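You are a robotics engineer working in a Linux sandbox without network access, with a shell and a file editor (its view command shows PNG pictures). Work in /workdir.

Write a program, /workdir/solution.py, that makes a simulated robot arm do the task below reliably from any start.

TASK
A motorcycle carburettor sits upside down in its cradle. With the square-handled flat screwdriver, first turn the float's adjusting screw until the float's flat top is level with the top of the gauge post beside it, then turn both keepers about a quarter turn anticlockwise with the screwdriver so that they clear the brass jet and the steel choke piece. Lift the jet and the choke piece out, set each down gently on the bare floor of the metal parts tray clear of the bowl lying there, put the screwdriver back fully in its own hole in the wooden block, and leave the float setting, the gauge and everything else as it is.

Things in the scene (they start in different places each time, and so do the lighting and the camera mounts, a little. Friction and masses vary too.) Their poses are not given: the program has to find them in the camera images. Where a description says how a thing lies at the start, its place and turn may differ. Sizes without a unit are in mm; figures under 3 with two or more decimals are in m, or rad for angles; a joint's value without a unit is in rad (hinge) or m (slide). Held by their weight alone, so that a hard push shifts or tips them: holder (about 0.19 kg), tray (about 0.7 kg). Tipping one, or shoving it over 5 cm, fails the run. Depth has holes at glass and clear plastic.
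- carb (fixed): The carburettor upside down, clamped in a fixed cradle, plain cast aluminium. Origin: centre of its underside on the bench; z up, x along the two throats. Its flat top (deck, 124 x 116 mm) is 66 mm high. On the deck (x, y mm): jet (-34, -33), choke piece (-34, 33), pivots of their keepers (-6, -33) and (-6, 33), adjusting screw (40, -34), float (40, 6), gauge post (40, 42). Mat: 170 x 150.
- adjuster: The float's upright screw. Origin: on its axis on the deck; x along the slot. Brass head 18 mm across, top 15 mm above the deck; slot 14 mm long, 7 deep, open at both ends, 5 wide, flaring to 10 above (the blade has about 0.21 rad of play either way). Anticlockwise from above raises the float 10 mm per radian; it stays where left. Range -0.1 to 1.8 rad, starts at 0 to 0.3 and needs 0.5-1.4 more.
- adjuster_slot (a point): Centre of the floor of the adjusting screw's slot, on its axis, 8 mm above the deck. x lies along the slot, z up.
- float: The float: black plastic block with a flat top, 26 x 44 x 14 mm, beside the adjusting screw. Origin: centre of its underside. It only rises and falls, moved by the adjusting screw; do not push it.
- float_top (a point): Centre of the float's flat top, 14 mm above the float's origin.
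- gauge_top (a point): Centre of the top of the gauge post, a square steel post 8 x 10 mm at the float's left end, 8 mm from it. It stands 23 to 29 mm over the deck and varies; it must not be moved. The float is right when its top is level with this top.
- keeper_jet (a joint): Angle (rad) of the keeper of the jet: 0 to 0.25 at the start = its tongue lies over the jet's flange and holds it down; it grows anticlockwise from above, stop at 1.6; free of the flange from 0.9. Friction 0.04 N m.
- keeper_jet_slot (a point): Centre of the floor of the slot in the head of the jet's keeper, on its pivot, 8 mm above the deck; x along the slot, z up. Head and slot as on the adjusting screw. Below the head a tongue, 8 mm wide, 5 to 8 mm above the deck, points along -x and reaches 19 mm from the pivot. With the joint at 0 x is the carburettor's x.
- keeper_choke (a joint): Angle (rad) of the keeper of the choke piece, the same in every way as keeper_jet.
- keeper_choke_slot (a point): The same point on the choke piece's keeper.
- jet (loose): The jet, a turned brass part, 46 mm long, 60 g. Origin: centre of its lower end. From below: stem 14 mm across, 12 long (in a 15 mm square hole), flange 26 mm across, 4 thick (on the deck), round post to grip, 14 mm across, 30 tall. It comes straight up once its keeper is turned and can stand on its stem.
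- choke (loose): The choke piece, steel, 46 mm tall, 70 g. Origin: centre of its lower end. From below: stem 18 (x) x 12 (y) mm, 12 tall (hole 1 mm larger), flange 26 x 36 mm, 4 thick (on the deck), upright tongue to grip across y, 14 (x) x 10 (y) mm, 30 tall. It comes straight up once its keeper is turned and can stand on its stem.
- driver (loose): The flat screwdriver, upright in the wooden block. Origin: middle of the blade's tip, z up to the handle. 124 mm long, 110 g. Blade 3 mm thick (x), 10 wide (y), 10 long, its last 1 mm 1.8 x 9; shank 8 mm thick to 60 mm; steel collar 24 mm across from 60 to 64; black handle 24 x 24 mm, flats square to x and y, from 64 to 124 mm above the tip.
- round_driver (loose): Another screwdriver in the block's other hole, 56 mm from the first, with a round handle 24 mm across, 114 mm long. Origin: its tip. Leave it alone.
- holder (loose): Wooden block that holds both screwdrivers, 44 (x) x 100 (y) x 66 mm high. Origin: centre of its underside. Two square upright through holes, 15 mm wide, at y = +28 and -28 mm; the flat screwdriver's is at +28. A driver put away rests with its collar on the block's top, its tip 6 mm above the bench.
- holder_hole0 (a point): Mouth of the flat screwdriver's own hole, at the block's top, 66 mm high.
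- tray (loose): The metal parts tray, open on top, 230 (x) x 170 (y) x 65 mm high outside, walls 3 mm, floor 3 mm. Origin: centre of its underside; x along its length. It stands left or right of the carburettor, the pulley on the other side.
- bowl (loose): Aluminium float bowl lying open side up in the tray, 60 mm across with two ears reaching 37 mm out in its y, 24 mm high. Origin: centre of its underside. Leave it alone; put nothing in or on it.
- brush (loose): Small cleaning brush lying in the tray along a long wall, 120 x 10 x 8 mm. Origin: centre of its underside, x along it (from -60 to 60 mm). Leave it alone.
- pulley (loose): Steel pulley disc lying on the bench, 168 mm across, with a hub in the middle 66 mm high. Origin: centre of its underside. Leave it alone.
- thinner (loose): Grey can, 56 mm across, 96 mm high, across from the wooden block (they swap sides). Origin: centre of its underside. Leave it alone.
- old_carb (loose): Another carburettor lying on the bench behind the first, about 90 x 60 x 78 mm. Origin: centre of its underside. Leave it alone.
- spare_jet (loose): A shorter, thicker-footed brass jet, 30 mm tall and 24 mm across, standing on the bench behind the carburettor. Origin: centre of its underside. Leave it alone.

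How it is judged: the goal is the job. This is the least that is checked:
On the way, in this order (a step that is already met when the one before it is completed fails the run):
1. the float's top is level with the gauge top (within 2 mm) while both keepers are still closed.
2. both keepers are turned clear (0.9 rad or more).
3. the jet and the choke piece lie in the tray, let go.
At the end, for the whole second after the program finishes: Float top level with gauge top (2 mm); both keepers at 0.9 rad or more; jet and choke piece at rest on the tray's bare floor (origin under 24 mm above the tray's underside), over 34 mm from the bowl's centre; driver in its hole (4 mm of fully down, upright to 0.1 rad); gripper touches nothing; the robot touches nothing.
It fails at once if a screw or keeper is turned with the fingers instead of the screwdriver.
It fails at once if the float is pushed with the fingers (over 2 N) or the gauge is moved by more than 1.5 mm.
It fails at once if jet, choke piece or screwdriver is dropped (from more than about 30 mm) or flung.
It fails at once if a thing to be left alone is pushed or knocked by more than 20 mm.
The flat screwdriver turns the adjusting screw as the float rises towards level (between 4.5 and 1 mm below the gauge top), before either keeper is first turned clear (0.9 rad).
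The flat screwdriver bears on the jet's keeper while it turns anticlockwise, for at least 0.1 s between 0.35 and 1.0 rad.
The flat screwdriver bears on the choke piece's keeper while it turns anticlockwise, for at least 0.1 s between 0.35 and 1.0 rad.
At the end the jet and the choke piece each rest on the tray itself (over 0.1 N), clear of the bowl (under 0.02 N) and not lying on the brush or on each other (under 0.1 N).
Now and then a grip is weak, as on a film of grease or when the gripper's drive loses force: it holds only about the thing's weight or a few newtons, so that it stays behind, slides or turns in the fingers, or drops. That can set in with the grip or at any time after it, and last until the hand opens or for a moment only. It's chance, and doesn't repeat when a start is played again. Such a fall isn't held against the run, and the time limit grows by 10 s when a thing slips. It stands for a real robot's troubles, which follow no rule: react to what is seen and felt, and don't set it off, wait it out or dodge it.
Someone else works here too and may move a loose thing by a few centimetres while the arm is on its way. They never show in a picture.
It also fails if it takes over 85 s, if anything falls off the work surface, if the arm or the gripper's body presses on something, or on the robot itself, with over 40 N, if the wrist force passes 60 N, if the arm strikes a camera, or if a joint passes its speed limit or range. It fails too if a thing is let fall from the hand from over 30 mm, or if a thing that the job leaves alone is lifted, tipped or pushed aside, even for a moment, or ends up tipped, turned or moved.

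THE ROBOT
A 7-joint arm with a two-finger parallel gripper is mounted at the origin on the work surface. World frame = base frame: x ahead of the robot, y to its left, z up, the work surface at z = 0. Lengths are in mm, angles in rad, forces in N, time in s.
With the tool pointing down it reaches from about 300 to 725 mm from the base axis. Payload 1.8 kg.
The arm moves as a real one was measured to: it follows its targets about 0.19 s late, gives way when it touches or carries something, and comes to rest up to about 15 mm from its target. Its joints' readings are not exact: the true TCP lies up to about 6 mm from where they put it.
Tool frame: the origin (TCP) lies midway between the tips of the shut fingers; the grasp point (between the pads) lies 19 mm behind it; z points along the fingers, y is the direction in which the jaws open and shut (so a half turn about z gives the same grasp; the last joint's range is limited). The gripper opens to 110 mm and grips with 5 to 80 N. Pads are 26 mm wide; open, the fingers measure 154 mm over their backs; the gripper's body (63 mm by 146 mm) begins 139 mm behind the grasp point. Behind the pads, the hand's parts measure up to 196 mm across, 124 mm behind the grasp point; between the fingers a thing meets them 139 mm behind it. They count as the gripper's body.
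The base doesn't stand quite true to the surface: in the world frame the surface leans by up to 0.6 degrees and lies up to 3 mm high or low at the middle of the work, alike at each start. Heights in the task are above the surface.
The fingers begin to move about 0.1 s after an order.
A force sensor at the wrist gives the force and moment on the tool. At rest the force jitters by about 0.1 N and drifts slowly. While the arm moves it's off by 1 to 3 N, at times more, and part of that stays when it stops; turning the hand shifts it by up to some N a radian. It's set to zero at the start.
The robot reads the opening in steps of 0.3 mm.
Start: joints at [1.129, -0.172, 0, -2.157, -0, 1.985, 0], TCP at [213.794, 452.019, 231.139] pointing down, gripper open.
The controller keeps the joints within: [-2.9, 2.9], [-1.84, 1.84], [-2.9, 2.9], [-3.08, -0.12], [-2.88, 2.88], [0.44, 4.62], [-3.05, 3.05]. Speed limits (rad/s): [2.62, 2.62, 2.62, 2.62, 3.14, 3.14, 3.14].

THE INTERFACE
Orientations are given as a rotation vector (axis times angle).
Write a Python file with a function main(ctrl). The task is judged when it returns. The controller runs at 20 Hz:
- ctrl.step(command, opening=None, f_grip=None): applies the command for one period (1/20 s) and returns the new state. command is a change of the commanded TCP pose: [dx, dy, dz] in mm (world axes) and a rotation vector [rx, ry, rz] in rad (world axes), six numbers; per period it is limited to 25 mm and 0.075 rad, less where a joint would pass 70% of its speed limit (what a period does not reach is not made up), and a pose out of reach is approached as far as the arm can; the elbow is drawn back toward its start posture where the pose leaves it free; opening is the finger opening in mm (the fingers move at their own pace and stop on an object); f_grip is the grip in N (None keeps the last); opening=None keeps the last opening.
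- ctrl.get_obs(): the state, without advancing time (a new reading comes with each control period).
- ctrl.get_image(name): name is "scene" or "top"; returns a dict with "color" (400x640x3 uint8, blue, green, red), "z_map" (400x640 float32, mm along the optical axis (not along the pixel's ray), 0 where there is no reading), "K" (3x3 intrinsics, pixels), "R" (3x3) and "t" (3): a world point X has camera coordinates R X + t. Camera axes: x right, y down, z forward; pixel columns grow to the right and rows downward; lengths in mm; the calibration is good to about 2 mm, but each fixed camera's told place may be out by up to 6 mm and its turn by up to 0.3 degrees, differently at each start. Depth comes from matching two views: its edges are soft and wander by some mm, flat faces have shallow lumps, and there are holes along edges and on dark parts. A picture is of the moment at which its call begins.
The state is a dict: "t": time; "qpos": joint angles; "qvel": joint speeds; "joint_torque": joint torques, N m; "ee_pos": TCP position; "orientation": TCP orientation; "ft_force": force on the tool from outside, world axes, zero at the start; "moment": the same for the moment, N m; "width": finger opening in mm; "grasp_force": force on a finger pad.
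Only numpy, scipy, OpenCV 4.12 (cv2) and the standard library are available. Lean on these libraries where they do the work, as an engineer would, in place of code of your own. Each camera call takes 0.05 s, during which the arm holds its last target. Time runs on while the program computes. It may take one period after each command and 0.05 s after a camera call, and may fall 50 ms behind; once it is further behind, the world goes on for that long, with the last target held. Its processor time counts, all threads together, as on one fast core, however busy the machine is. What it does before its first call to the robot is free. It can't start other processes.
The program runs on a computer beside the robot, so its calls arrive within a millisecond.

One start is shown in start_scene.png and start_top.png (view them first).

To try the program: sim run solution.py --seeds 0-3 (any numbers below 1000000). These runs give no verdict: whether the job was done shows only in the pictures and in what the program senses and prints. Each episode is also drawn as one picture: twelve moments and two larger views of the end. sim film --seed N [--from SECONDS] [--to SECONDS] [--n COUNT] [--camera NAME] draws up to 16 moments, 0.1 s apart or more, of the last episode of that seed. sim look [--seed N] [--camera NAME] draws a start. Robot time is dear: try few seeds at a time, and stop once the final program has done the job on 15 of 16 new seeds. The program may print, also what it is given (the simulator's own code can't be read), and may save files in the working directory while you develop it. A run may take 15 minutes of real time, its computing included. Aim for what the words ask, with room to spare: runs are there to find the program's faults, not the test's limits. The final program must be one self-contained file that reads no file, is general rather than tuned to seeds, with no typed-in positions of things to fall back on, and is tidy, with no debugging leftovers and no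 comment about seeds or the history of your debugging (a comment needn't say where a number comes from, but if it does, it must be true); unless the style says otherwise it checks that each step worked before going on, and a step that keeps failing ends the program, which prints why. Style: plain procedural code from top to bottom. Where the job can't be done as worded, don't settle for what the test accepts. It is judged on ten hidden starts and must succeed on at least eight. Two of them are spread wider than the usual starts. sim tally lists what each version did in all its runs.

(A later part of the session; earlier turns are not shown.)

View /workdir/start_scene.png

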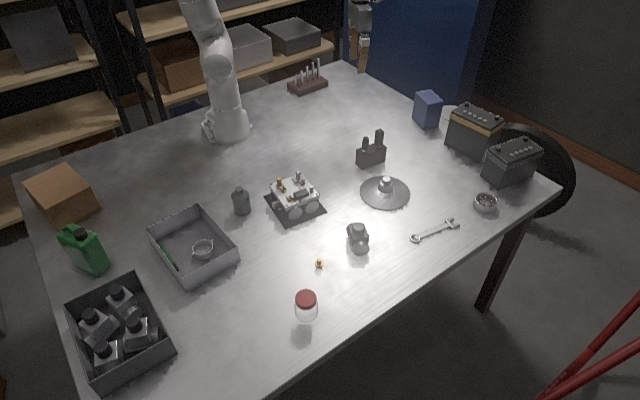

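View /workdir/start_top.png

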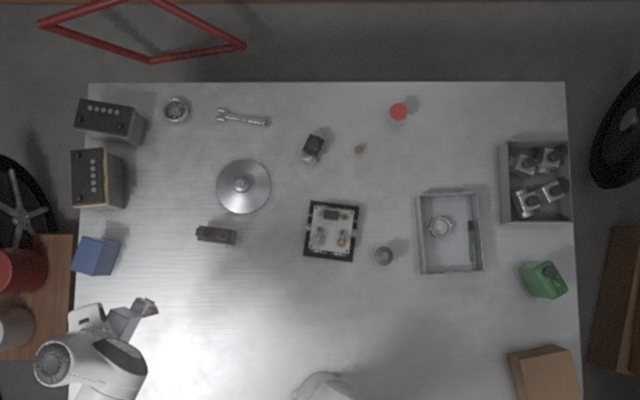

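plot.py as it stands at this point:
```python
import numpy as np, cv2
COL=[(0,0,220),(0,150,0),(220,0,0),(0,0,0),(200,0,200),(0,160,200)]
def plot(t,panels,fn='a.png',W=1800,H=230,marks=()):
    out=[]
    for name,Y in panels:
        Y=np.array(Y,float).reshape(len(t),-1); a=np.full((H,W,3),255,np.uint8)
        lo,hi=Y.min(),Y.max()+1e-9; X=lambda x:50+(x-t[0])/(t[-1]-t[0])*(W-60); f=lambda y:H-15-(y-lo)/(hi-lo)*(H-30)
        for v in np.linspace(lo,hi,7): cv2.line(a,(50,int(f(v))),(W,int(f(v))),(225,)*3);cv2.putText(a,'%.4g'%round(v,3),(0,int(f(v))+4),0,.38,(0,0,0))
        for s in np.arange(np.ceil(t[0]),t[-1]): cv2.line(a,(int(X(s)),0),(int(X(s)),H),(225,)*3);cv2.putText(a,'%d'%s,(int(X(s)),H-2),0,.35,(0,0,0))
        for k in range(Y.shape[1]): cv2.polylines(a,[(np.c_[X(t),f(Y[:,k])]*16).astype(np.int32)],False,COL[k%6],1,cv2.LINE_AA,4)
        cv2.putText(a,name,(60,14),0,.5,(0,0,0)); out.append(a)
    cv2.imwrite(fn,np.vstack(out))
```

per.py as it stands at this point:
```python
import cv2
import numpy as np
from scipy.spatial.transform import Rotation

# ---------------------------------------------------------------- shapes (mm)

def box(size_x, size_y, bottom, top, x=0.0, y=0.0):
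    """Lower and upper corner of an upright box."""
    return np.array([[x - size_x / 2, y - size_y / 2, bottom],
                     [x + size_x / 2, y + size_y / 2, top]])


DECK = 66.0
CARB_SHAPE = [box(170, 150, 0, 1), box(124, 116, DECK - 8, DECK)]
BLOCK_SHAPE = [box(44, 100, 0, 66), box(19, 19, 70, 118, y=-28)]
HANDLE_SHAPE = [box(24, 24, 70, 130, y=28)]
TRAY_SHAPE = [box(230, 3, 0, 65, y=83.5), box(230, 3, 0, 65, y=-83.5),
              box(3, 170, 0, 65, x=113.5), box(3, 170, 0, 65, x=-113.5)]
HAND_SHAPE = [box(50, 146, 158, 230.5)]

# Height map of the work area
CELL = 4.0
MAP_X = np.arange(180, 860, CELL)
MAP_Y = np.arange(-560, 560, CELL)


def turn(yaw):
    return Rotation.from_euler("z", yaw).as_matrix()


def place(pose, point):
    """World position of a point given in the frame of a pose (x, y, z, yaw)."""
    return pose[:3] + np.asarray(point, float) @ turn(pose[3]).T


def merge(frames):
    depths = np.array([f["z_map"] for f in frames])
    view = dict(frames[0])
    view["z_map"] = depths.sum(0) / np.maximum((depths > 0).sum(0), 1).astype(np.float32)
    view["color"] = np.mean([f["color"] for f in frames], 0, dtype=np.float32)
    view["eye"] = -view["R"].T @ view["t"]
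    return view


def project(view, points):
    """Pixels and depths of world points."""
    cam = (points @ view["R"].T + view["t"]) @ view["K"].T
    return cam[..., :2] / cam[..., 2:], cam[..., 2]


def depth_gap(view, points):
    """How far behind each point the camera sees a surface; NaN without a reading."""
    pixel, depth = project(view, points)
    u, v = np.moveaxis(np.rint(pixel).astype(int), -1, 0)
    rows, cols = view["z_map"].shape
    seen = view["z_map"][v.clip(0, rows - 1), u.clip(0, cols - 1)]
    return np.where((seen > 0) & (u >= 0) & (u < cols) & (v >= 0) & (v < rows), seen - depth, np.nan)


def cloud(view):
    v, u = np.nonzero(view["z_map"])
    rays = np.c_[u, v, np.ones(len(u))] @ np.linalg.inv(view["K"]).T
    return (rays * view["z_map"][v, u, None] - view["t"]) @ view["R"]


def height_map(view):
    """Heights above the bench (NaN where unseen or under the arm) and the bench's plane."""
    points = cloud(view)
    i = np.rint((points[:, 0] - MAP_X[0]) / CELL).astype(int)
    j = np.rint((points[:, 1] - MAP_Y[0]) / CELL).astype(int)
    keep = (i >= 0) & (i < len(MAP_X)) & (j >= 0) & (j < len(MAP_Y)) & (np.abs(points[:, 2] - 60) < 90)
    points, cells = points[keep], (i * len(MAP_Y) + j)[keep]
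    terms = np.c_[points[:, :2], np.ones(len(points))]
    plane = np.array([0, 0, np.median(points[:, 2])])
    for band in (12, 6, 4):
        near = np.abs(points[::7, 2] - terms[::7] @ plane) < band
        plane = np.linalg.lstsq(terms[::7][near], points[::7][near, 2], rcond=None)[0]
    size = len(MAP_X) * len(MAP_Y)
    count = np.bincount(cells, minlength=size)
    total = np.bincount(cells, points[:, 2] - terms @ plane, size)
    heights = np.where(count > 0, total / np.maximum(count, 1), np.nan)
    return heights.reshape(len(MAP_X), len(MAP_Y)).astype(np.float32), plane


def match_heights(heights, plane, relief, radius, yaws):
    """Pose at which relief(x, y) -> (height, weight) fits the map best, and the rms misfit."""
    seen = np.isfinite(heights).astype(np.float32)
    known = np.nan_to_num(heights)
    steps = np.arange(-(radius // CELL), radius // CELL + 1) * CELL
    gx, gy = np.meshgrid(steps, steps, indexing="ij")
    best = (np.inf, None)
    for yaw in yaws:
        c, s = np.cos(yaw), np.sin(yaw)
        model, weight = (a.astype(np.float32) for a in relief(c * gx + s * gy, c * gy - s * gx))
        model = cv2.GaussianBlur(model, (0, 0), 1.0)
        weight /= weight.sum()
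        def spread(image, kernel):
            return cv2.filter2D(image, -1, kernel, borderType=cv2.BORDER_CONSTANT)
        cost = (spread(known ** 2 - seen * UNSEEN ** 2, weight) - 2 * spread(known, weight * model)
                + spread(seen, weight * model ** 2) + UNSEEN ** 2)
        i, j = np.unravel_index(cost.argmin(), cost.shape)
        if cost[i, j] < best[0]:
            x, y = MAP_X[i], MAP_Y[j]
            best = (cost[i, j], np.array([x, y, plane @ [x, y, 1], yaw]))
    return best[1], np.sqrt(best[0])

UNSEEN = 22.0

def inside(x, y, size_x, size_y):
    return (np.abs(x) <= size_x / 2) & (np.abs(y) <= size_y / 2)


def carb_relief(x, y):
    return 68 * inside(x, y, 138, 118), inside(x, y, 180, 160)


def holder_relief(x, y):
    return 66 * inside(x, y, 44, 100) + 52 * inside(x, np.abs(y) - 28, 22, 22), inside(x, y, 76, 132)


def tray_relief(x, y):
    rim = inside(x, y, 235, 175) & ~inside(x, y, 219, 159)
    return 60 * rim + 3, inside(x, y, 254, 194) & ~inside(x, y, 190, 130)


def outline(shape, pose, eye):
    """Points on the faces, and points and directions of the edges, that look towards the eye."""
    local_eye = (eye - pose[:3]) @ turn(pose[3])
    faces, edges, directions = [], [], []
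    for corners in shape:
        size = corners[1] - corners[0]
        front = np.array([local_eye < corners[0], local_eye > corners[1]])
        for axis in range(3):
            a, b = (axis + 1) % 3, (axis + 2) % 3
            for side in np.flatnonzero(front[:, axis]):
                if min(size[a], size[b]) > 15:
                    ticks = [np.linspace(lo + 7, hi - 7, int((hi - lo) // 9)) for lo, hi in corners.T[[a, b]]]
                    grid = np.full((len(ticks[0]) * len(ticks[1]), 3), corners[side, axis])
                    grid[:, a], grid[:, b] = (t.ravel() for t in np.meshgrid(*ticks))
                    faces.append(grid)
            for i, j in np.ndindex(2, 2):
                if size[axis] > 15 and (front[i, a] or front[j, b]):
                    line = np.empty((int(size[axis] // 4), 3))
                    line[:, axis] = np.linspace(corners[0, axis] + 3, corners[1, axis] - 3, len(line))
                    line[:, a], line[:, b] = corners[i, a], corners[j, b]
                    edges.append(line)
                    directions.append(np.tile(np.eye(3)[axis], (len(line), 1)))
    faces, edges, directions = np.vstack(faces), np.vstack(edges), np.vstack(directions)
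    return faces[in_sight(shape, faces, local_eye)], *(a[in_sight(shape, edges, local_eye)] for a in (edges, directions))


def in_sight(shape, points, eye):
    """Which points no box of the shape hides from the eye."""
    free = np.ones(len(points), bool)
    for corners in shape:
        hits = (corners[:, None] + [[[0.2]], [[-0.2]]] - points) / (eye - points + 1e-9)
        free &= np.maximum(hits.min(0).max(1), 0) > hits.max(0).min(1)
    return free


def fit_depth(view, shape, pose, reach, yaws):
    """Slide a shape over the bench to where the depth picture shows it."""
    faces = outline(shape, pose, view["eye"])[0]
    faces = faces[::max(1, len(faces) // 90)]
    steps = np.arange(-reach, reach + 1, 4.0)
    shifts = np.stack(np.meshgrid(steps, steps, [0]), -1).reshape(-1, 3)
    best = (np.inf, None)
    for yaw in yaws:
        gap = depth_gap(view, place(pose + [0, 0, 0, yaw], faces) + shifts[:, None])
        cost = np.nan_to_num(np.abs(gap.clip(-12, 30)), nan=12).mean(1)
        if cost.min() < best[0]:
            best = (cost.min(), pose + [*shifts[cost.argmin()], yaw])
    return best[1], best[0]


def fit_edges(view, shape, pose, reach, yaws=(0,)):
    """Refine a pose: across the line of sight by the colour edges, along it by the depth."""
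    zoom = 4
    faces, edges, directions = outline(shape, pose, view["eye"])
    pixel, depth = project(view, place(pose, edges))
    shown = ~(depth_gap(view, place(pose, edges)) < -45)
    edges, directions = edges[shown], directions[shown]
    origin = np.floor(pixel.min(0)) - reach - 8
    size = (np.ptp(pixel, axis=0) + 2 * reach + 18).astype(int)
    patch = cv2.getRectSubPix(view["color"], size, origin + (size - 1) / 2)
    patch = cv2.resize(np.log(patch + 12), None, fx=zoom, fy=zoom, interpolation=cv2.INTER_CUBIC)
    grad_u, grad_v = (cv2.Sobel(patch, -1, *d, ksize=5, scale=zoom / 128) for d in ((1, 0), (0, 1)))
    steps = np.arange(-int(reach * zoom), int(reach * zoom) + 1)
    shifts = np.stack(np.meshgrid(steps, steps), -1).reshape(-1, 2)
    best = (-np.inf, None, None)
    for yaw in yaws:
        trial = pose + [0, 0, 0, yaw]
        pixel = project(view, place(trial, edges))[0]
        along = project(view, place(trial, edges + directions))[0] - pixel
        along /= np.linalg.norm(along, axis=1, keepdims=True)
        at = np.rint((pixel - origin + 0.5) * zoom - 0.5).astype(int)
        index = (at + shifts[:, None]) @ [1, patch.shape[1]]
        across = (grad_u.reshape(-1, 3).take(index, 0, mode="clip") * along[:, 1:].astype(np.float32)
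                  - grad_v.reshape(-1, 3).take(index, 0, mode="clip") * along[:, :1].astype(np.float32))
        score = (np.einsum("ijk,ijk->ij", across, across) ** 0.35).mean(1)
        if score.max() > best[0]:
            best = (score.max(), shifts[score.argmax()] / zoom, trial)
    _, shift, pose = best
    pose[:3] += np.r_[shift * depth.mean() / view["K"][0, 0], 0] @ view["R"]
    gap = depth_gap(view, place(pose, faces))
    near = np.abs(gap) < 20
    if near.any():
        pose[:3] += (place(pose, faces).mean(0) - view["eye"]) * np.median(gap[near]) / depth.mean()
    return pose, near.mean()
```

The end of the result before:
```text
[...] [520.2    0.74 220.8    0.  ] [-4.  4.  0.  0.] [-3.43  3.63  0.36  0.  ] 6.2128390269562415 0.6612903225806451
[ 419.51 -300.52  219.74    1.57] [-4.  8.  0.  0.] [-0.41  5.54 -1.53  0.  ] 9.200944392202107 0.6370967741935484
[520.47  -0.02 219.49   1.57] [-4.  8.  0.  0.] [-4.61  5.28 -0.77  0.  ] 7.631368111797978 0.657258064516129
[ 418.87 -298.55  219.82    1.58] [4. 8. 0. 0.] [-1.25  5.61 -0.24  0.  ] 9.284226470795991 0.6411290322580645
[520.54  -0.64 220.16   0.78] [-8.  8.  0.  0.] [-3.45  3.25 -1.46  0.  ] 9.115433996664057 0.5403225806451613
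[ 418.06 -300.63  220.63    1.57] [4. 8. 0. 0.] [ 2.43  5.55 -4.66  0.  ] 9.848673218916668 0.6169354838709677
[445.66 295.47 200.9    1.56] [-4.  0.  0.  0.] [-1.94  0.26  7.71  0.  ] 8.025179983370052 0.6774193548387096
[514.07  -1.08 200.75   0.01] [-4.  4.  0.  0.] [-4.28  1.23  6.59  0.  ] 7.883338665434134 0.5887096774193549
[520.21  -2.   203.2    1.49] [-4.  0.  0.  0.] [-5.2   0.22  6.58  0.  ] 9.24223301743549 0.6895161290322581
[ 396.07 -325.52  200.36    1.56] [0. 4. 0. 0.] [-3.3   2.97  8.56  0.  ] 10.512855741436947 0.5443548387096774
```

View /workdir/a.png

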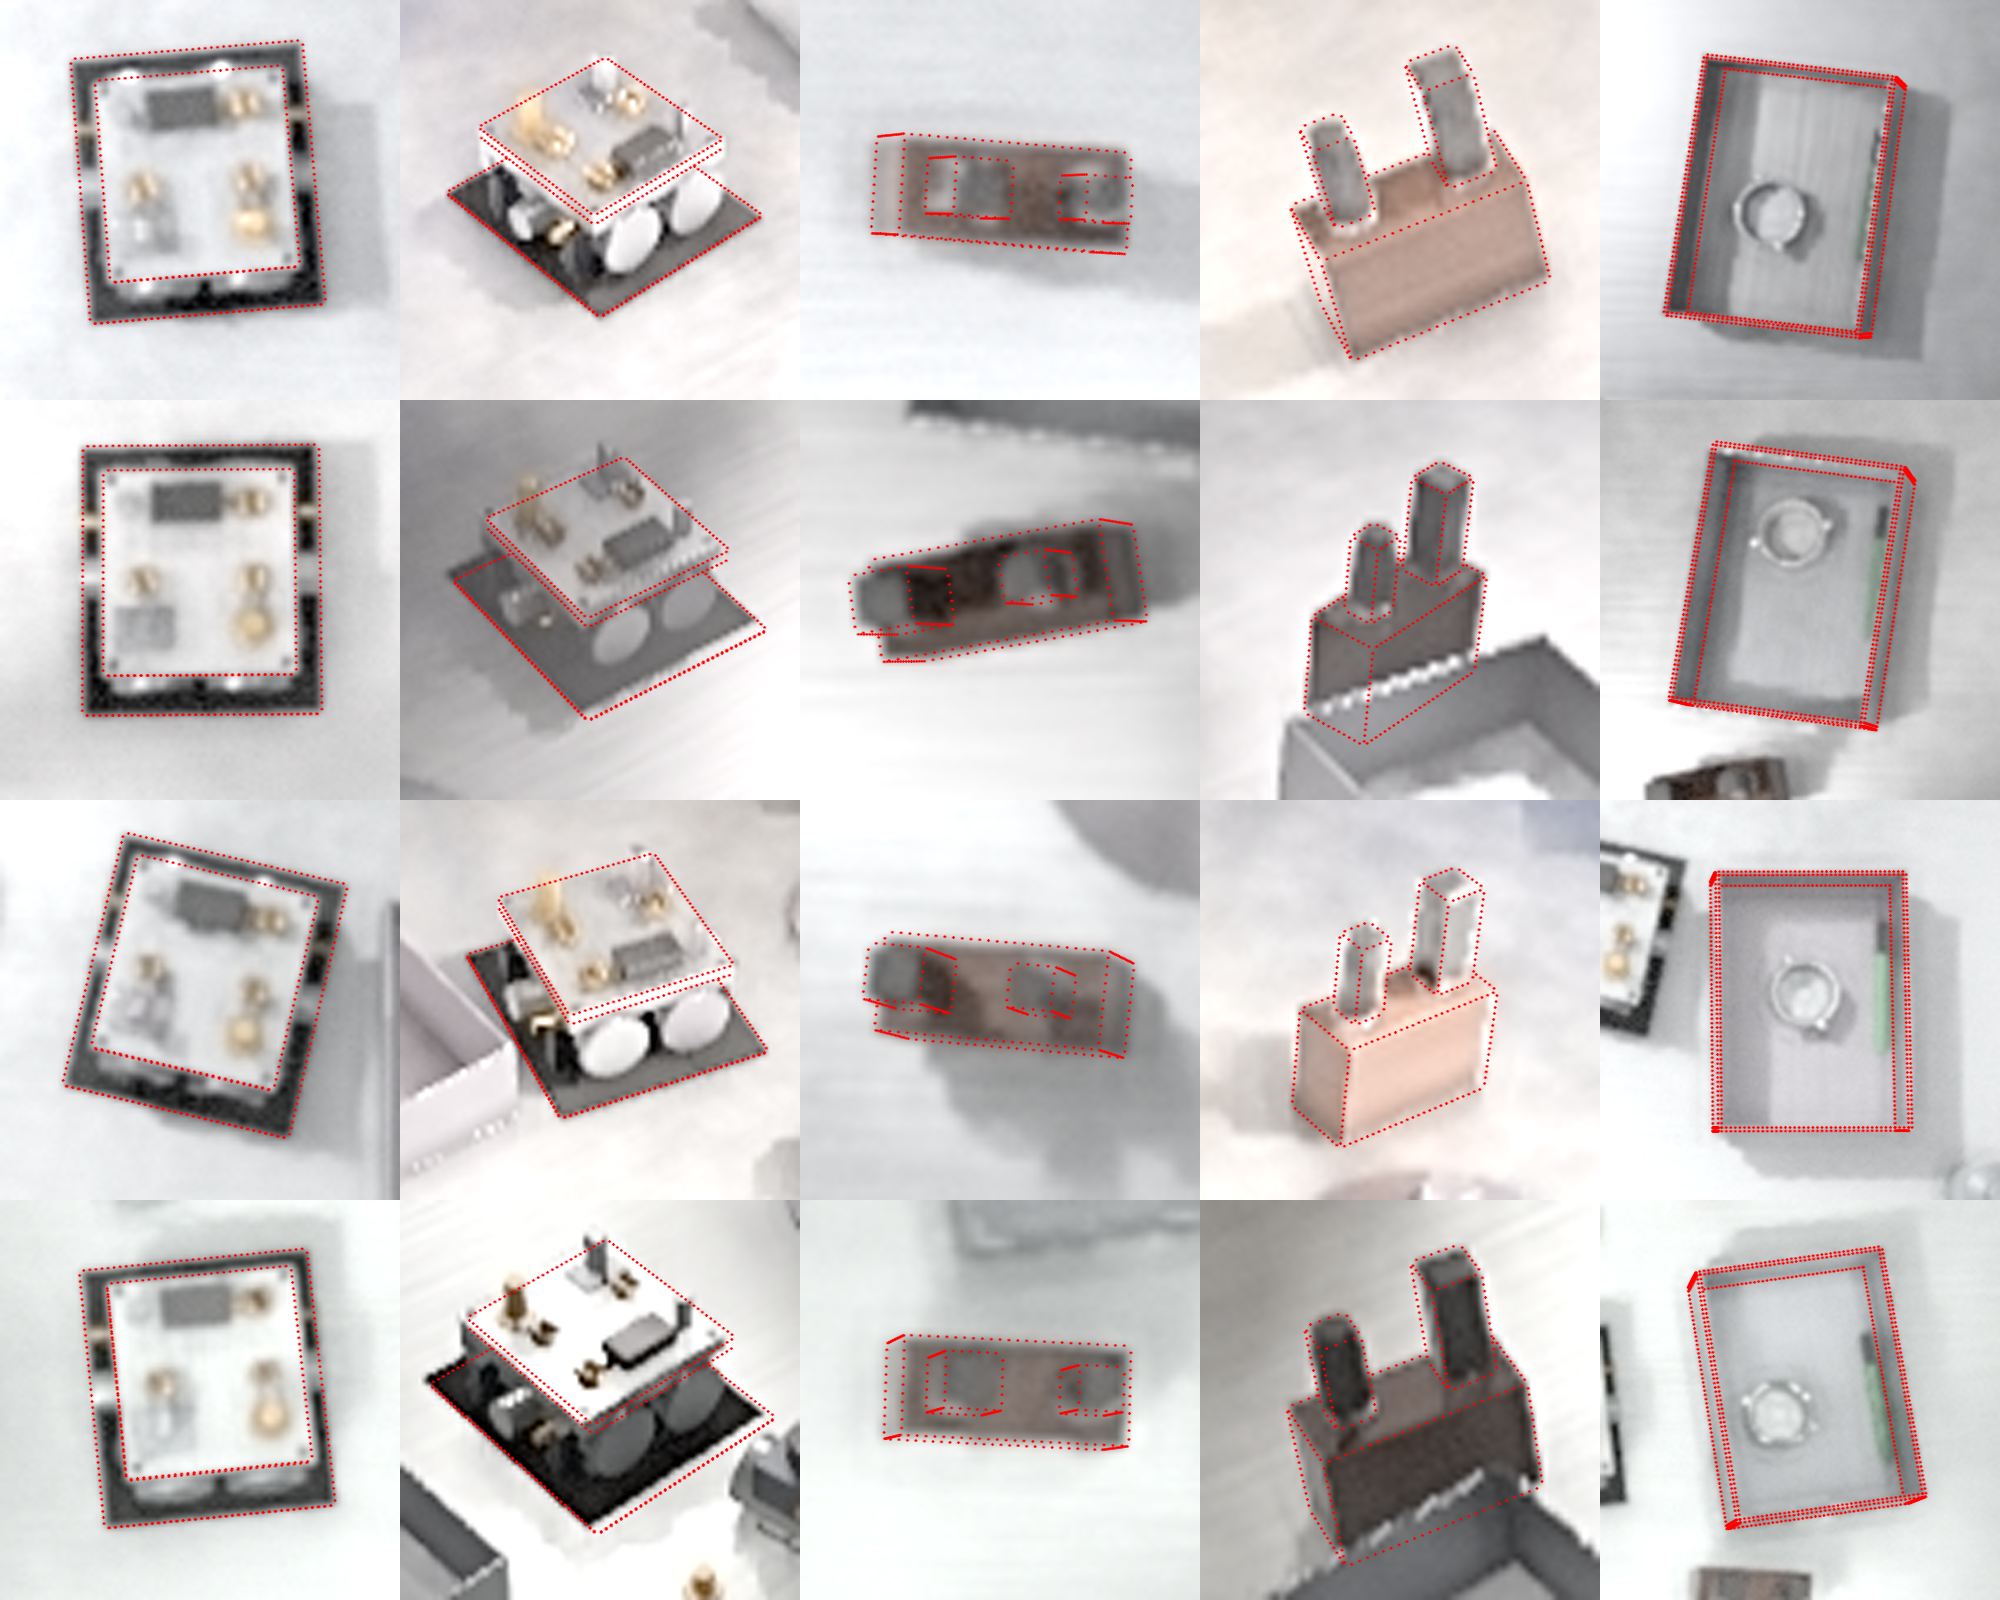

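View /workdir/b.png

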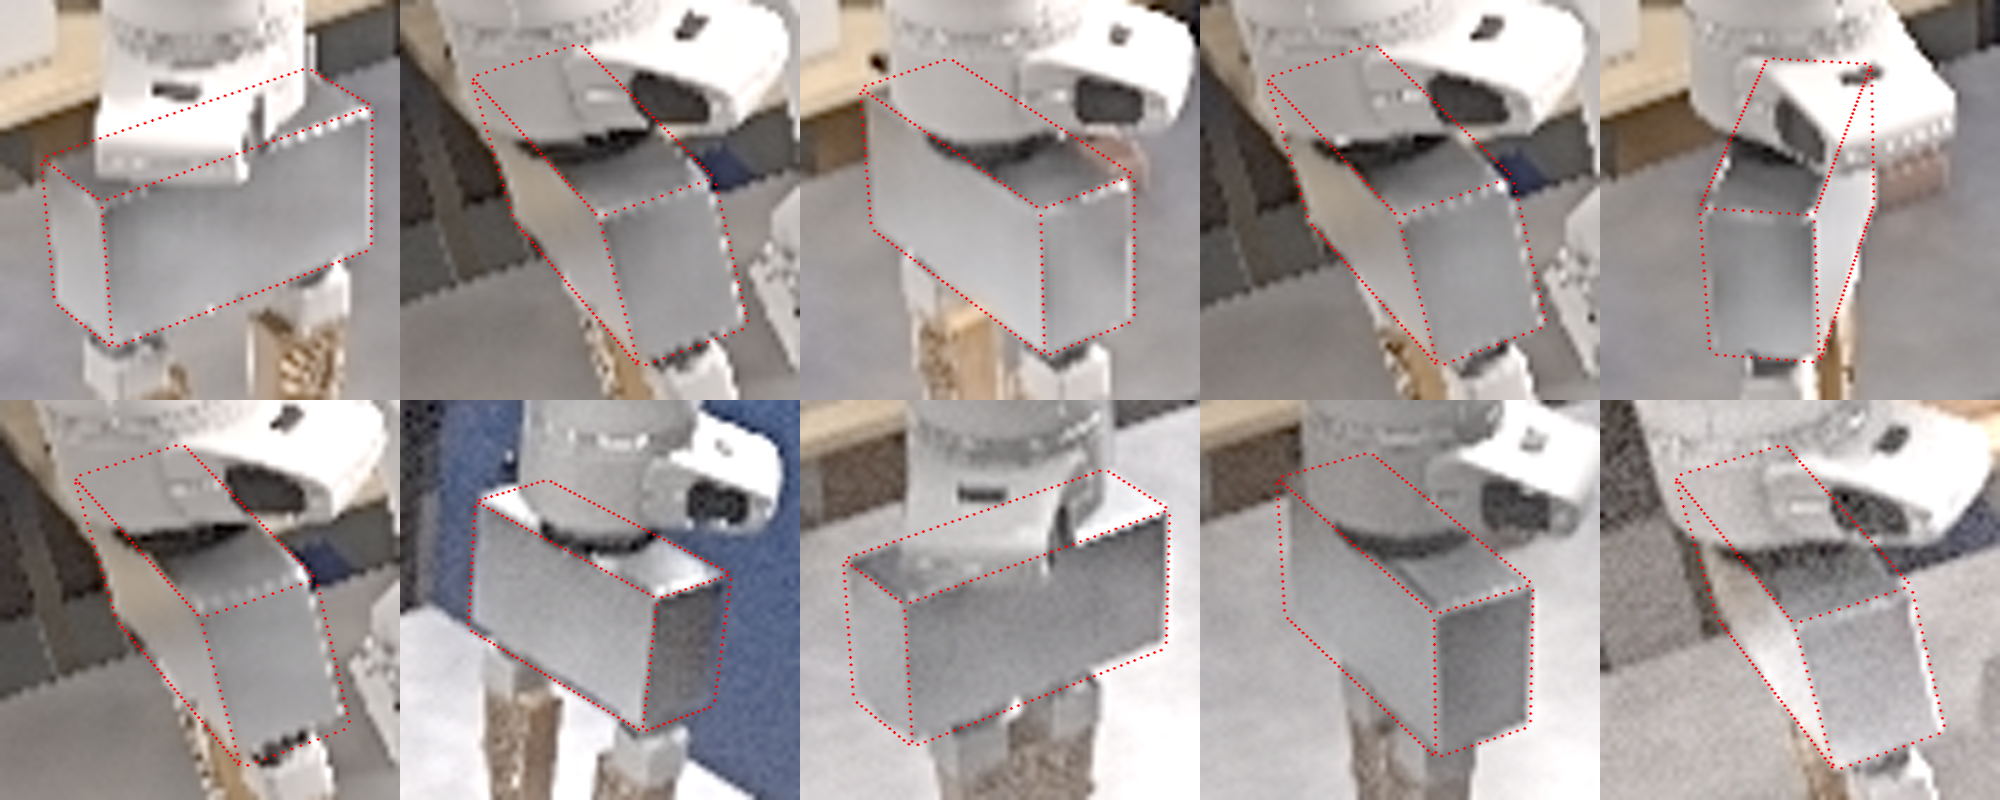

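```bash
cd /workdir; python3 - <<'E'
s=open('per.py').read()
s=s.replace("CELL = 4.0","CELL = 5.0").replace("from scipy.spatial","from types import SimpleNamespace\nfrom scipy.spatial").replace("box(170, 150, 0, 1)","box(170, 150, 0, 2)")
open('per.py','w').write(s)
E
cat > ctl.py <<'E'


# ---------------------------------------------------------------- arm

DT = 0.05
LINKS = [(0, 333, 0), (0, 0, -1), (0, 316, 1), (82.5, 0, 1), (-82.5, 384, -1), (0, 0, 1), (88, 0, 1)]
JOINT_STIFFNESS = np.diag([40, 30, 50, 25, 35, 25, 10.0])
FLANGE_STIFFNESS = np.diag([400e-6] * 3 + [15] * 3)
JOINT_DAMPING = np.diag([4, 7, 5, 5, 3, 1.3, 1.2])
FLANGE_DAMPING = np.diag([37e-6] * 3 + [2] * 3)
JOINT_INERTIA = np.diag([0.1, 0.1, 0.1, 0.15, 0.05, 0.05, 0.02])
JOINT_FRICTION = np.array([0.38, 0.9, 0.38, 0.78, 0.75, 0.68, 0.31])
JOINT_BIAS = np.array([0, -0.12, 0, -0.26, -0.05, -0.27, 0.06])
UP = np.array([0, 0, 1.0])

arm = SimpleNamespace()


def pointing_down(yaw):
    return Rotation.from_euler("xz", [np.pi, yaw])


def start_arm(ctrl):
    arm.ctrl = ctrl
    arm.obs = ctrl.get_obs()
    arm.tip = np.zeros(3)
    arm.load = 0.0
    arm.opening, arm.grip = arm.obs["width"], 60.0
    arm.sent = (arm.obs["ee_pos"].copy(), Rotation.from_rotvec(arm.obs["orientation"]))
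    arm.trim = np.zeros(6)
    arm.wrenches = [np.zeros(6)]
    x_axis = arm.sent[1].apply([1, 0, 0])
    arm.targets = [np.r_[arm.obs["ee_pos"], np.arctan2(x_axis[1], x_axis[0])]] * 5


def where():
    """Measured pose (x, y, z, yaw) of the working point: the TCP or the tip of the held thing."""
    rotation = Rotation.from_rotvec(arm.obs["orientation"])
    yaw = arm.targets[-1][3]
    yaw += (rotation * pointing_down(yaw).inv()).as_rotvec()[2]
    return np.r_[arm.obs["ee_pos"] + rotation.apply(arm.tip), yaw]


def set_tip(tip):
    """Choose the working point, in the tool frame, without moving the hand."""
    arm.targets = [t + np.r_[pointing_down(t[3]).apply(tip - arm.tip), 0] for t in arm.targets]
    arm.tip = np.array(tip, float)


def twist(change):
    return np.r_[change[:3], 0, 0, change[3]]


def joint_axes(angles):
    frame, axes, origins = np.eye(4), [], []
    for (a, d, quarter), angle in zip(LINKS, angles):
        ca, sa, c, s = 1 - abs(quarter), quarter, np.cos(angle), np.sin(angle)
        frame = frame @ [[c, -s, 0, a], [s * ca, c * ca, -sa, -d * sa], [s * sa, c * sa, ca, d * ca], [0, 0, 0, 1]]
        axes.append(frame[:3, 2])
        origins.append(frame[:3, 3])
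    return np.array(axes), np.array(origins)


def servo(target, press=0.0):
    """One period towards a pose of the working point, pressing down with `press` N."""
    past = arm.targets = arm.targets[-4:] + [np.array(target, float)]
    rotation = Rotation.from_rotvec(arm.obs["orientation"])
    point = where()[:3]
    axes, origins = joint_axes(arm.obs["qpos"])
    jac, flange, elbow = (np.vstack([np.cross(axes, p - origins).T, axes.T])
                          for p in (point, origins[6] + 107 * axes[6], origins[3]))
    inverse = np.linalg.pinv(jac)
    actual = jac @ arm.obs["qvel"]
    error = np.r_[past[0][:3] - point, (pointing_down(past[0][3]) * rotation.inv()).as_rotvec()]
    ahead = error + 0.2 * (twist(past[1] - past[0]) / DT - actual)
    speed = twist(past[4] - past[2]) / (2 * DT)
    acceleration = twist(past[4] - 2 * past[3] + past[2]) / DT ** 2
    inertia = JOINT_INERTIA + 3.5e-6 * flange[:3].T @ flange[:3]
    inertia[:3, :3] += 6e-6 * elbow[:3, :3].T @ elbow[:3, :3]
    wanted = arm.obs["qvel"] + inverse @ (speed + 3 * ahead - actual)
    torque = (JOINT_BIAS + JOINT_FRICTION * np.clip(wanted / 0.012, -1, 1)
              + (JOINT_DAMPING + flange.T @ FLANGE_DAMPING @ flange) @ inverse @ speed
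              + inertia @ inverse @ acceleration + jac[2] * (arm.load - press) / 1000)
    cap = np.array([1.5] * 3 + [0.005] * 3)
    arm.trim = 0.98 * arm.trim + 0.05 * error.clip(-cap, cap)
    lead = (jac @ np.linalg.solve(JOINT_STIFFNESS + flange.T @ FLANGE_STIFFNESS @ flange, torque)
            + 0.27 * ahead + arm.trim)
    goal = Rotation.from_rotvec(lead[3:]) * pointing_down(past[3][3])
    shift = past[3][:3] + lead[:3] - goal.apply(arm.tip) - arm.sent[0]
    spin = (goal * arm.sent[1].inv()).as_rotvec()
    command = np.r_[shift / max(1, np.linalg.norm(shift) / 24.5), spin / max(1, np.linalg.norm(spin) / 0.074)]
    command /= max(1, np.max(np.abs(inverse @ command) / ([0.085] * 4 + [0.102] * 3)))
    arm.sent = (arm.sent[0] + command[:3], Rotation.from_rotvec(command[3:]) * arm.sent[1])
    arm.obs = arm.ctrl.step(command, opening=arm.opening, f_grip=arm.grip)
    arm.wrenches.append(np.r_[arm.obs["ft_force"], arm.obs["moment"]])


def wrench(periods=1):
    return np.mean(arm.wrenches[-periods:], 0)


def hold(periods, press=0.0):
    for _ in range(periods):
        servo(arm.targets[-1], press)


def settle(tolerance=1.0, least=3, most=20):
    hold(least)
    for _ in range(most - least):
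        if np.linalg.norm((where() - arm.targets[-1]) * [1, 1, 1, 50]) < tolerance:
            break
        hold(1)


def path(*poses, speed=380.0, spin=1.25):
    """Targets, one per period, through the poses, with rounded corners and soft ends."""
    knots = np.array([arm.targets[-1], *poses])
    legs = np.diff(knots, axis=0)
    lengths = np.linalg.norm(legs[:, :3], axis=1)
    speeds = np.minimum(speed, 40 + 22 * np.sqrt(lengths))
    times = np.r_[0, np.cumsum(np.maximum(lengths / speeds, np.abs(legs[:, 3]) / spin) + 1e-3)]
    window = np.hanning(9 if speeds.max() < 200 else 13)[1:-1]
    clock = np.arange(2 - len(window), np.ceil(times[-1] / DT) + len(window)) * DT
    return np.transpose([np.convolve(np.interp(clock, times, k), window / window.sum(), "valid") for k in knots.T])


def move(*poses, press=0.0, **pace):
    for target in path(*poses, **pace):
        servo(target, press)


def raised(pose, height):
    return np.r_[pose[:2], height, pose[3]]


def travel(goal, height):
    """Go up to a safe height, round the robot's base, and down to the goal."""
    start = arm.targets[-1]
    share = np.linspace(0, 1, 2 + int(np.linalg.norm(goal[:2] - start[:2]) // 250))
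    radius, bearing, yaw = (a + share * (b - a) for a, b in zip(*[
        (np.hypot(p[0], p[1]), np.arctan2(p[1], p[0]), p[3]) for p in (start, goal)]))
    level = np.full(len(share), height)
    level[0] = max(height, start[2])
    move(*np.c_[radius * np.cos(bearing), radius * np.sin(bearing), level, yaw], goal)


def feel(direction, distance, speed, force):
    """Advance until something pushes back. Returns the pose of the touch, or None."""
    start, zero = arm.targets[-1], wrench(3)
    for step in range(1, int(distance / speed / DT) + 6):
        servo(start + np.r_[direction * min(distance, (step - 0.5) * speed * DT), 0])
        pushes = (zero[:3] - np.array(arm.wrenches[-2:])[:, :3]) @ direction
        if step > 3 and pushes.min() > force:
            touch = where()
            overrun = (arm.targets[-1] - touch)[:3] @ direction
            arm.targets = [arm.targets[-1] - np.r_[overrun * direction, 0]] * 5
            return touch
    return None


def set_fingers(opening, periods):
    for arm.opening in np.linspace(arm.obs["width"], opening, periods + 1)[1:]:
        hold(1)


def look(camera, frames=2):
    view = merge([arm.ctrl.get_image(camera) for _ in range(frames)])
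    arm.obs = arm.ctrl.get_obs()
    return view


def say(*words):
    print(f"{arm.obs['t']:5.1f} s:", *words)
E
cat > job.py <<'E'


def locate(view, shape, pose, reach, yaws):
    pose, misfit = fit_depth(view, shape, pose, reach, yaws)
    pose, _ = fit_edges(view, shape, pose, 2.5, [0] if len(yaws) == 1 else np.arange(-0.12, 0.13, 0.04))
    return fit_edges(view, shape, pose, 0.75, [0] if len(yaws) == 1 else np.arange(-0.02, 0.021, 0.005))


def hand_offset(view):
    axis = Rotation.from_rotvec(arm.obs["orientation"]).apply(UP)
    pose = np.r_[arm.obs["ee_pos"] - 194 * (axis + UP), where()[3]]
    return (locate(view, HAND_SHAPE, pose, 12, [0])[0] - pose)[:3]


def find(view, heights, plane, relief, radius, shape):
    pose, misfit = match_heights(heights, plane, relief, radius, np.arange(-1.4, 1.7, 0.2))
    pose, _ = fit_edges(view, shape, pose, 2.5, np.arange(-0.16, 0.17, 0.04))
    return fit_edges(view, shape, pose, 0.75, np.arange(-0.02, 0.021, 0.005))[0]


def at(pose, x, y, z, yaw=0.0):
    return np.r_[place(pose, [x, y, z]), pose[3] + yaw]


def local(pose, other):
    return (other[:3] - pose[:3]) @ turn(pose[3])


def bowl_relief(x, y):
    r = np.hypot(x, y)
    return 3 + 16 * (np.abs(r - 29) < 5), r < 45


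def turn_screw(carb, x, y, start, end):
    top = at(carb, x, y, DECK + 19, start)
    move(raised(arm.targets[-1], max(top[2] + 8, arm.targets[-1][2])), top + [0, 0, 8, 0], top)
    settle(0.8)
    touch = feel(-UP, 24, 22, 3.0)
    say("slot", local(carb, touch) - [x, y, DECK])
    hold(3, 3)
    say("slot", local(carb, where()) - [x, y, DECK])
    seat = arm.targets[-1].copy()
    seat[2] = where()[2]
    move(np.r_[seat[:3], carb[3] + end + 0.21], press=2)
    hold(4, 2)
    say("turned", local(carb, where()) - [x, y, DECK], where()[3] - carb[3] - 0.21, wrench(6))
    move(np.r_[seat[:3], carb[3] + end + 0.03])
    say(wrench(2))


def main(ctrl):
    np.set_printoptions(precision=3, suppress=True, linewidth=150)
    start_arm(ctrl)
    top, scene = look("top", 3), look("scene", 2)
    heights, plane = height_map(top)
    carb = find(top, heights, plane, carb_relief, 124, CARB_SHAPE)
    holder = find(top, heights, plane, holder_relief, 80, BLOCK_SHAPE + HANDLE_SHAPE)
    tray = find(top, heights, plane, tray_relief, 164, TRAY_SHAPE)
    gx, gy = np.meshgrid(MAP_X, MAP_Y, indexing="ij")
    tl = (np.stack([gx, gy, gx * 0], -1) - tray[:3]) @ turn(tray[3])
    bowl, m = match_heights(np.where(inside(tl[..., 0], tl[..., 1], 205, 145), heights, np.nan), plane, bowl_relief, 45, [0])
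    say("carb", carb, "holder", holder, "tray", tray, "bowl", local(tray, bowl), m)
    seen0, _ = locate(scene, BLOCK_SHAPE + HANDLE_SHAPE, holder, 16, [0])
    arm.opening = 46
    travel(at(holder, 0, 28, 155, np.pi / 2), 165)
    settle(2)
    scene = look("scene")
    offset = hand_offset(scene)
    seen, q = locate(scene, BLOCK_SHAPE + HANDLE_SHAPE, seen0, 48, [0])
    block0, _ = locate(scene, BLOCK_SHAPE, seen, 4, [0])
    say("hand", offset, "holder", seen - seen0, q)
    shift = (seen0 - holder)[:3] - offset
    holder = seen - np.r_[offset, 0]
    grasp = at(holder, 0, 28, 82, np.pi / 2)
    move(raised(grasp, grasp[2] + 65), grasp, speed=150)
    settle(0.8)
    z0 = wrench(3)
    set_fingers(20, 8)
    hold(4)
    say("grip", arm.obs["width"], arm.obs["grasp_force"], wrench(2) - z0, where() - grasp)
    set_tip([0, 0, 76])
    hole = where()
    arm.load = 1.1
    move(raised(hole, hole[2] + 70), speed=150)
    say("lifted", wrench(3) - z0)
    raw = carb.copy()
    carb[:3] += shift
    est = carb.copy()
    travel(at(carb, 18, 47, DECK + 12), holder[2] + 135)
    settle(1.5)
    touch = feel(-UP, 30, 20, 1.2)
    carb[2] = touch[2] - DECK
    X, Y = turn(carb[3]).T[:2]
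    move(at(carb, 18, 47, DECK + 6), at(carb, 25, 72, DECK + 6), at(carb, 25, 72, DECK - 5))
    settle(1.5)
    z0 = wrench(3)
    touch = feel(-Y, 30, 20, 1.5)
    carb[:3] += Y * (local(carb, touch)[1] - 58 - 1.5)
    move(arm.targets[-1] - np.r_[Y * 6, 0]); hold(10)
    say("y push", local(carb, where()), (wrench(6) - z0)[:3] @ turn(carb[3]), (wrench(6) - z0)[3:] @ turn(carb[3]))
    move(at(carb, 25, 70, DECK - 5), at(carb, 25, 70, DECK - 5, 1.5708)); settle()
    touch = feel(-Y, 30, 20, 1.5)
    ox = 63 - local(carb, touch)[1]
    say("ox", ox)
    set_tip([ox, 0, 76])
    move(at(carb, 25, 70, DECK - 5, 1.57), at(carb, 82, 70, DECK - 5), at(carb, 80, 50, DECK - 5))
    settle(1.5)
    touch = feel(-X, 30, 20, 1.5)
    carb[:3] += X * (local(carb, touch)[0] - 62 - 5)
    say("carb: top error", raw - carb, "shifted", est - carb)
    move(at(carb, 73, 50, DECK - 5), at(carb, 73, 50, DECK + 36), at(carb, 40, 42, DECK + 36), at(carb, 40, 42, DECK + 32))
    settle(0.8)
    gauge = local(carb, feel(-UP, 16, 9, 0.8))[2] - DECK
    say("gauge", gauge)
    move(at(carb, 40, 42, DECK + 32)); settle()
    say("gauge", local(carb, feel(-UP, 16, 9, 0.8))[2] - DECK)
    move(at(carb, 40, 42, DECK + 36))
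    turn_screw(carb, 40, -34, 0.15, (gauge - 15) / 10)
    move(raised(arm.targets[-1], carb[2] + DECK + 38), at(carb, 40, 6, DECK + 38, 0.8), at(carb, 40, 6, DECK + 33, 0.8)); settle()
    say("float", local(carb, feel(-UP, 16, 9, 0.8))[2] - DECK)
    move(at(carb, 40, 6, DECK + 36, 0.8))
    turn_screw(carb, -6, -33, 0.125, 1.5)
    turn_screw(carb, -6, 33, 0.125, 1.5)
    hole[:3] += pointing_down(hole[3]).apply([ox, 0, 0])
    travel(raised(hole, hole[2] + 130), hole[2] + 130)
    settle(2)
    scene = look("scene")
    block, q = locate(scene, BLOCK_SHAPE, block0, 48, [0])
    say("block", block - block0, q, hand_offset(scene))
    hole[:2] += (block - block0)[:2]
    move(raised(hole, hole[2] + 68))
    settle(0.8)
    touch = feel(-UP, 80, 40, 1.5)
    say("hole", touch - hole)
    set_fingers(46, 5)
    arm.load = 0
    hold(3)
    set_tip(np.zeros(3))
    spots = np.stack(np.meshgrid(np.arange(-70, 71, 5), np.arange(-35, 36, 5)), -1).reshape(-1, 2)
    taken = [local(tray, bowl)[:2]]
    for y in (-33, 33):
        arm.opening = 36
        grasp = at(carb, -34, y, DECK + 12)
        travel(raised(grasp, grasp[2] + 32), 155)
        settle(1.5)
        move(grasp)
        settle(0.8)
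        z0 = wrench(3)
        set_fingers(5, 6)
        hold(4)
        say("grip", arm.obs["width"], arm.obs["grasp_force"], wrench(2) - z0, where() - grasp)
        arm.load = 0.65
        move(raised(grasp, grasp[2] + 30), speed=60)
        hold(4)
        say("lifted", wrench(3) - z0)
        spot = spots[np.argmax(np.min([np.linalg.norm(spots - t, axis=1) for t in taken], 0))]
        taken.append(spot)
        goal = at(tray, *spot, 0) + np.r_[shift, 0]
        floor = carb[2] + plane[:2] @ (goal - carb)[:2] + 3 + 24
        travel(raised(goal, floor + 10), 150)
        settle(1.5)
        touch = feel(-UP, 25, 20, 1.0)
        say("placed", touch[2] - floor)
        set_fingers(32, 5)
        arm.load = 0
        hold(3)
    move(raised(arm.targets[-1], 160))
E
cat > wrap.py <<'E'

import pickle as _pk
_main = main
class _Log:
    def __init__(s, c): s.c = c; s.L = []; s.I = []
    def get_obs(s): return s.c.get_obs()
    def get_image(s, n):
        im = s.c.get_image(n); s.I.append((n, s.c.get_obs(), im)); return im
    def step(s, d, **k):
        o = s.c.step(d, **k); s.L.append((o, arm.targets[0].copy(), arm.tip.copy(), k)); return o
def main(ctrl):
    np.set_printoptions(precision=2, suppress=True, linewidth=150)
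    c = _Log(ctrl)
    try: _main(c)
    finally:
        n = '%d' % abs(c.I[0][2]['t'][2] * 100 % 10000); print('log', n)
        _pk.dump((c.L, c.I), open('/workdir/d/log_%s.pkl' % n, 'wb'))
E
cat > lp.py <<'E'
import sys,pickle;from plot import *;from scipy.spatial.transform import Rotation as Ro
L,I=pickle.load(open('d/log_%s.pkl'%sys.argv[1],'rb'))
a,b=map(float,sys.argv[2:4]) if len(sys.argv)>2 else (0,999)
L=[l for l in L if a<=l[0]['t']<=b];g=lambda k:np.array([l[0][k] for l in L]);t=g('t')
R=Ro.from_rotvec(g('orientation'));P=g('ee_pos')+R.apply(np.array([l[2] for l in L]));C=np.array([l[1] for l in L]);X=R.apply([1,0,0])
plot(t,[('err',np.clip(P-C[:,:3],-5,5)),('z',np.c_[P[:,2],C[:,2]]),('yaw',np.c_[np.arctan2(X[:,1],X[:,0]),C[:,3]]),('F',g('ft_force')),('Mxy',g('moment')[:,:2]),('Mz',g('moment')[:,2]),('w,gf',np.c_[np.minimum(g('width'),60),g('grasp_force')])],H=200,fn=sys.argv[4] if len(sys.argv)>4 else 'a.png')
E
cat per.py ctl.py job.py wrap.py > dev.py; sim run dev.py --seeds 0
```

```text
seed 0: ran (68.27 s, 0.67 s of it while the program computed)
  peaks (forces smoothed over 0.04 s; joint_speed as a share of its limit): {'wrist_N': 7.46, 'joint_speed': 0.51}
  printed:
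      0.2 s: carb [472.597  28.484   4.173  -0.01 ] holder [398.452 375.704   2.448   0.135] tray [576.878 317.738  -3.017  -0.135] bowl [51.661 14.346  2.818] 3.480322
      2.4 s: hand [-2.193  0.134  9.884] holder [-0.62  -0.522 -0.084  0.   ] 0.7032967032967034
      4.9 s: grip 21.9 59.99753967721972 [-0.322 -0.005  1.039  0.02   0.11   0.002] [-0.375 -0.87   0.36   0.   ]
      5.7 s: lifted [-0.021 -0.143  0.718 -0.025 -0.003  0.003]
     12.8 s: y push [24.724 59.253 61.173] [ 0.224  4.478 -1.064] [ 1.764 -0.026  0.001]
     15.6 s: ox 2.8139620260076157
     18.6 s: carb: top error [0.224 3.475 5.983 0.   ] shifted [-2.712  3.437  1.585  0.   ]
     20.4 s: gauge 27.654873110378347
     22.6 s: gauge 27.710876251820665
     25.7 s: slot [ 0.173 -0.865  8.014]
     25.8 s: slot [ 0.533 -0.837  8.015]
     27.4 s: turned [ 0.838 -2.063  8.062] 1.257690292991973 [-0.221 -1.498  0.348 -0.768 -0.488 -0.043]
     27.9 s: [-0.744 -0.298  0.059 -0.191 -0.068 -0.011]
     30.9 s: float 25.639428759523582
     33.4 s: slot [ 1.604 -0.534  8.305]
     33.6 s: slot [ 1.479 -0.542  8.257]
     35.4 s: turned [ 1.684 -1.78   8.36 ] 1.489037439609141 [-1.214 -1.168  1.077 -0.458 -0.489 -0.036]
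     35.8 s: [-1.206 -0.358 -0.56  -0.236 -0.196 -0.006]
     39.4 s: slot [ 0.441 -0.721  8.226]
     39.5 s: slot [ 0.664 -0.555  8.197]
     41.3 s: turned [ 0.311 -1.155  8.229] 1.4890953432380072 [-1.958 -1.199  1.521 -0.545 -0.169 -0.03 ]
     41.8 s: [-2.096 -0.145 -0.02  -0.14   0.054 -0.003]
     43.9 s: block [-0.272  0.133  0.899  0.   ] 0.6932515337423313 [-2.342  0.262  9.287]
     47.7 s: hole [ 0.648 -0.109 -0.145 -0.001]
     51.9 s: grip 9.927999999999999 59.9694002537035 [-0.203 -0.294 -0.669 -0.031  0.008 -0.001] [-0.409 -0.951  0.547 -0.001]
     53.0 s: lifted [-0.011 -0.105 -0.648 -0.001  0.002 -0.002]
     56.9 s: placed -0.49296962803348165
     60.5 s: grip 7.3 59.999539383479714 [-0.233  0.367  0.803  0.017  0.014  0.002] [-0.334 -0.458  0.286 -0.   ]
     61.6 s: lifted [-0.338  0.299 -0.221  0.003  0.024  0.002]
     65.6 s: placed -0.3564121295133873
    log 1798
seed 0 drawn, picture: /workdir/pics/film_9_0.png
1 run
```

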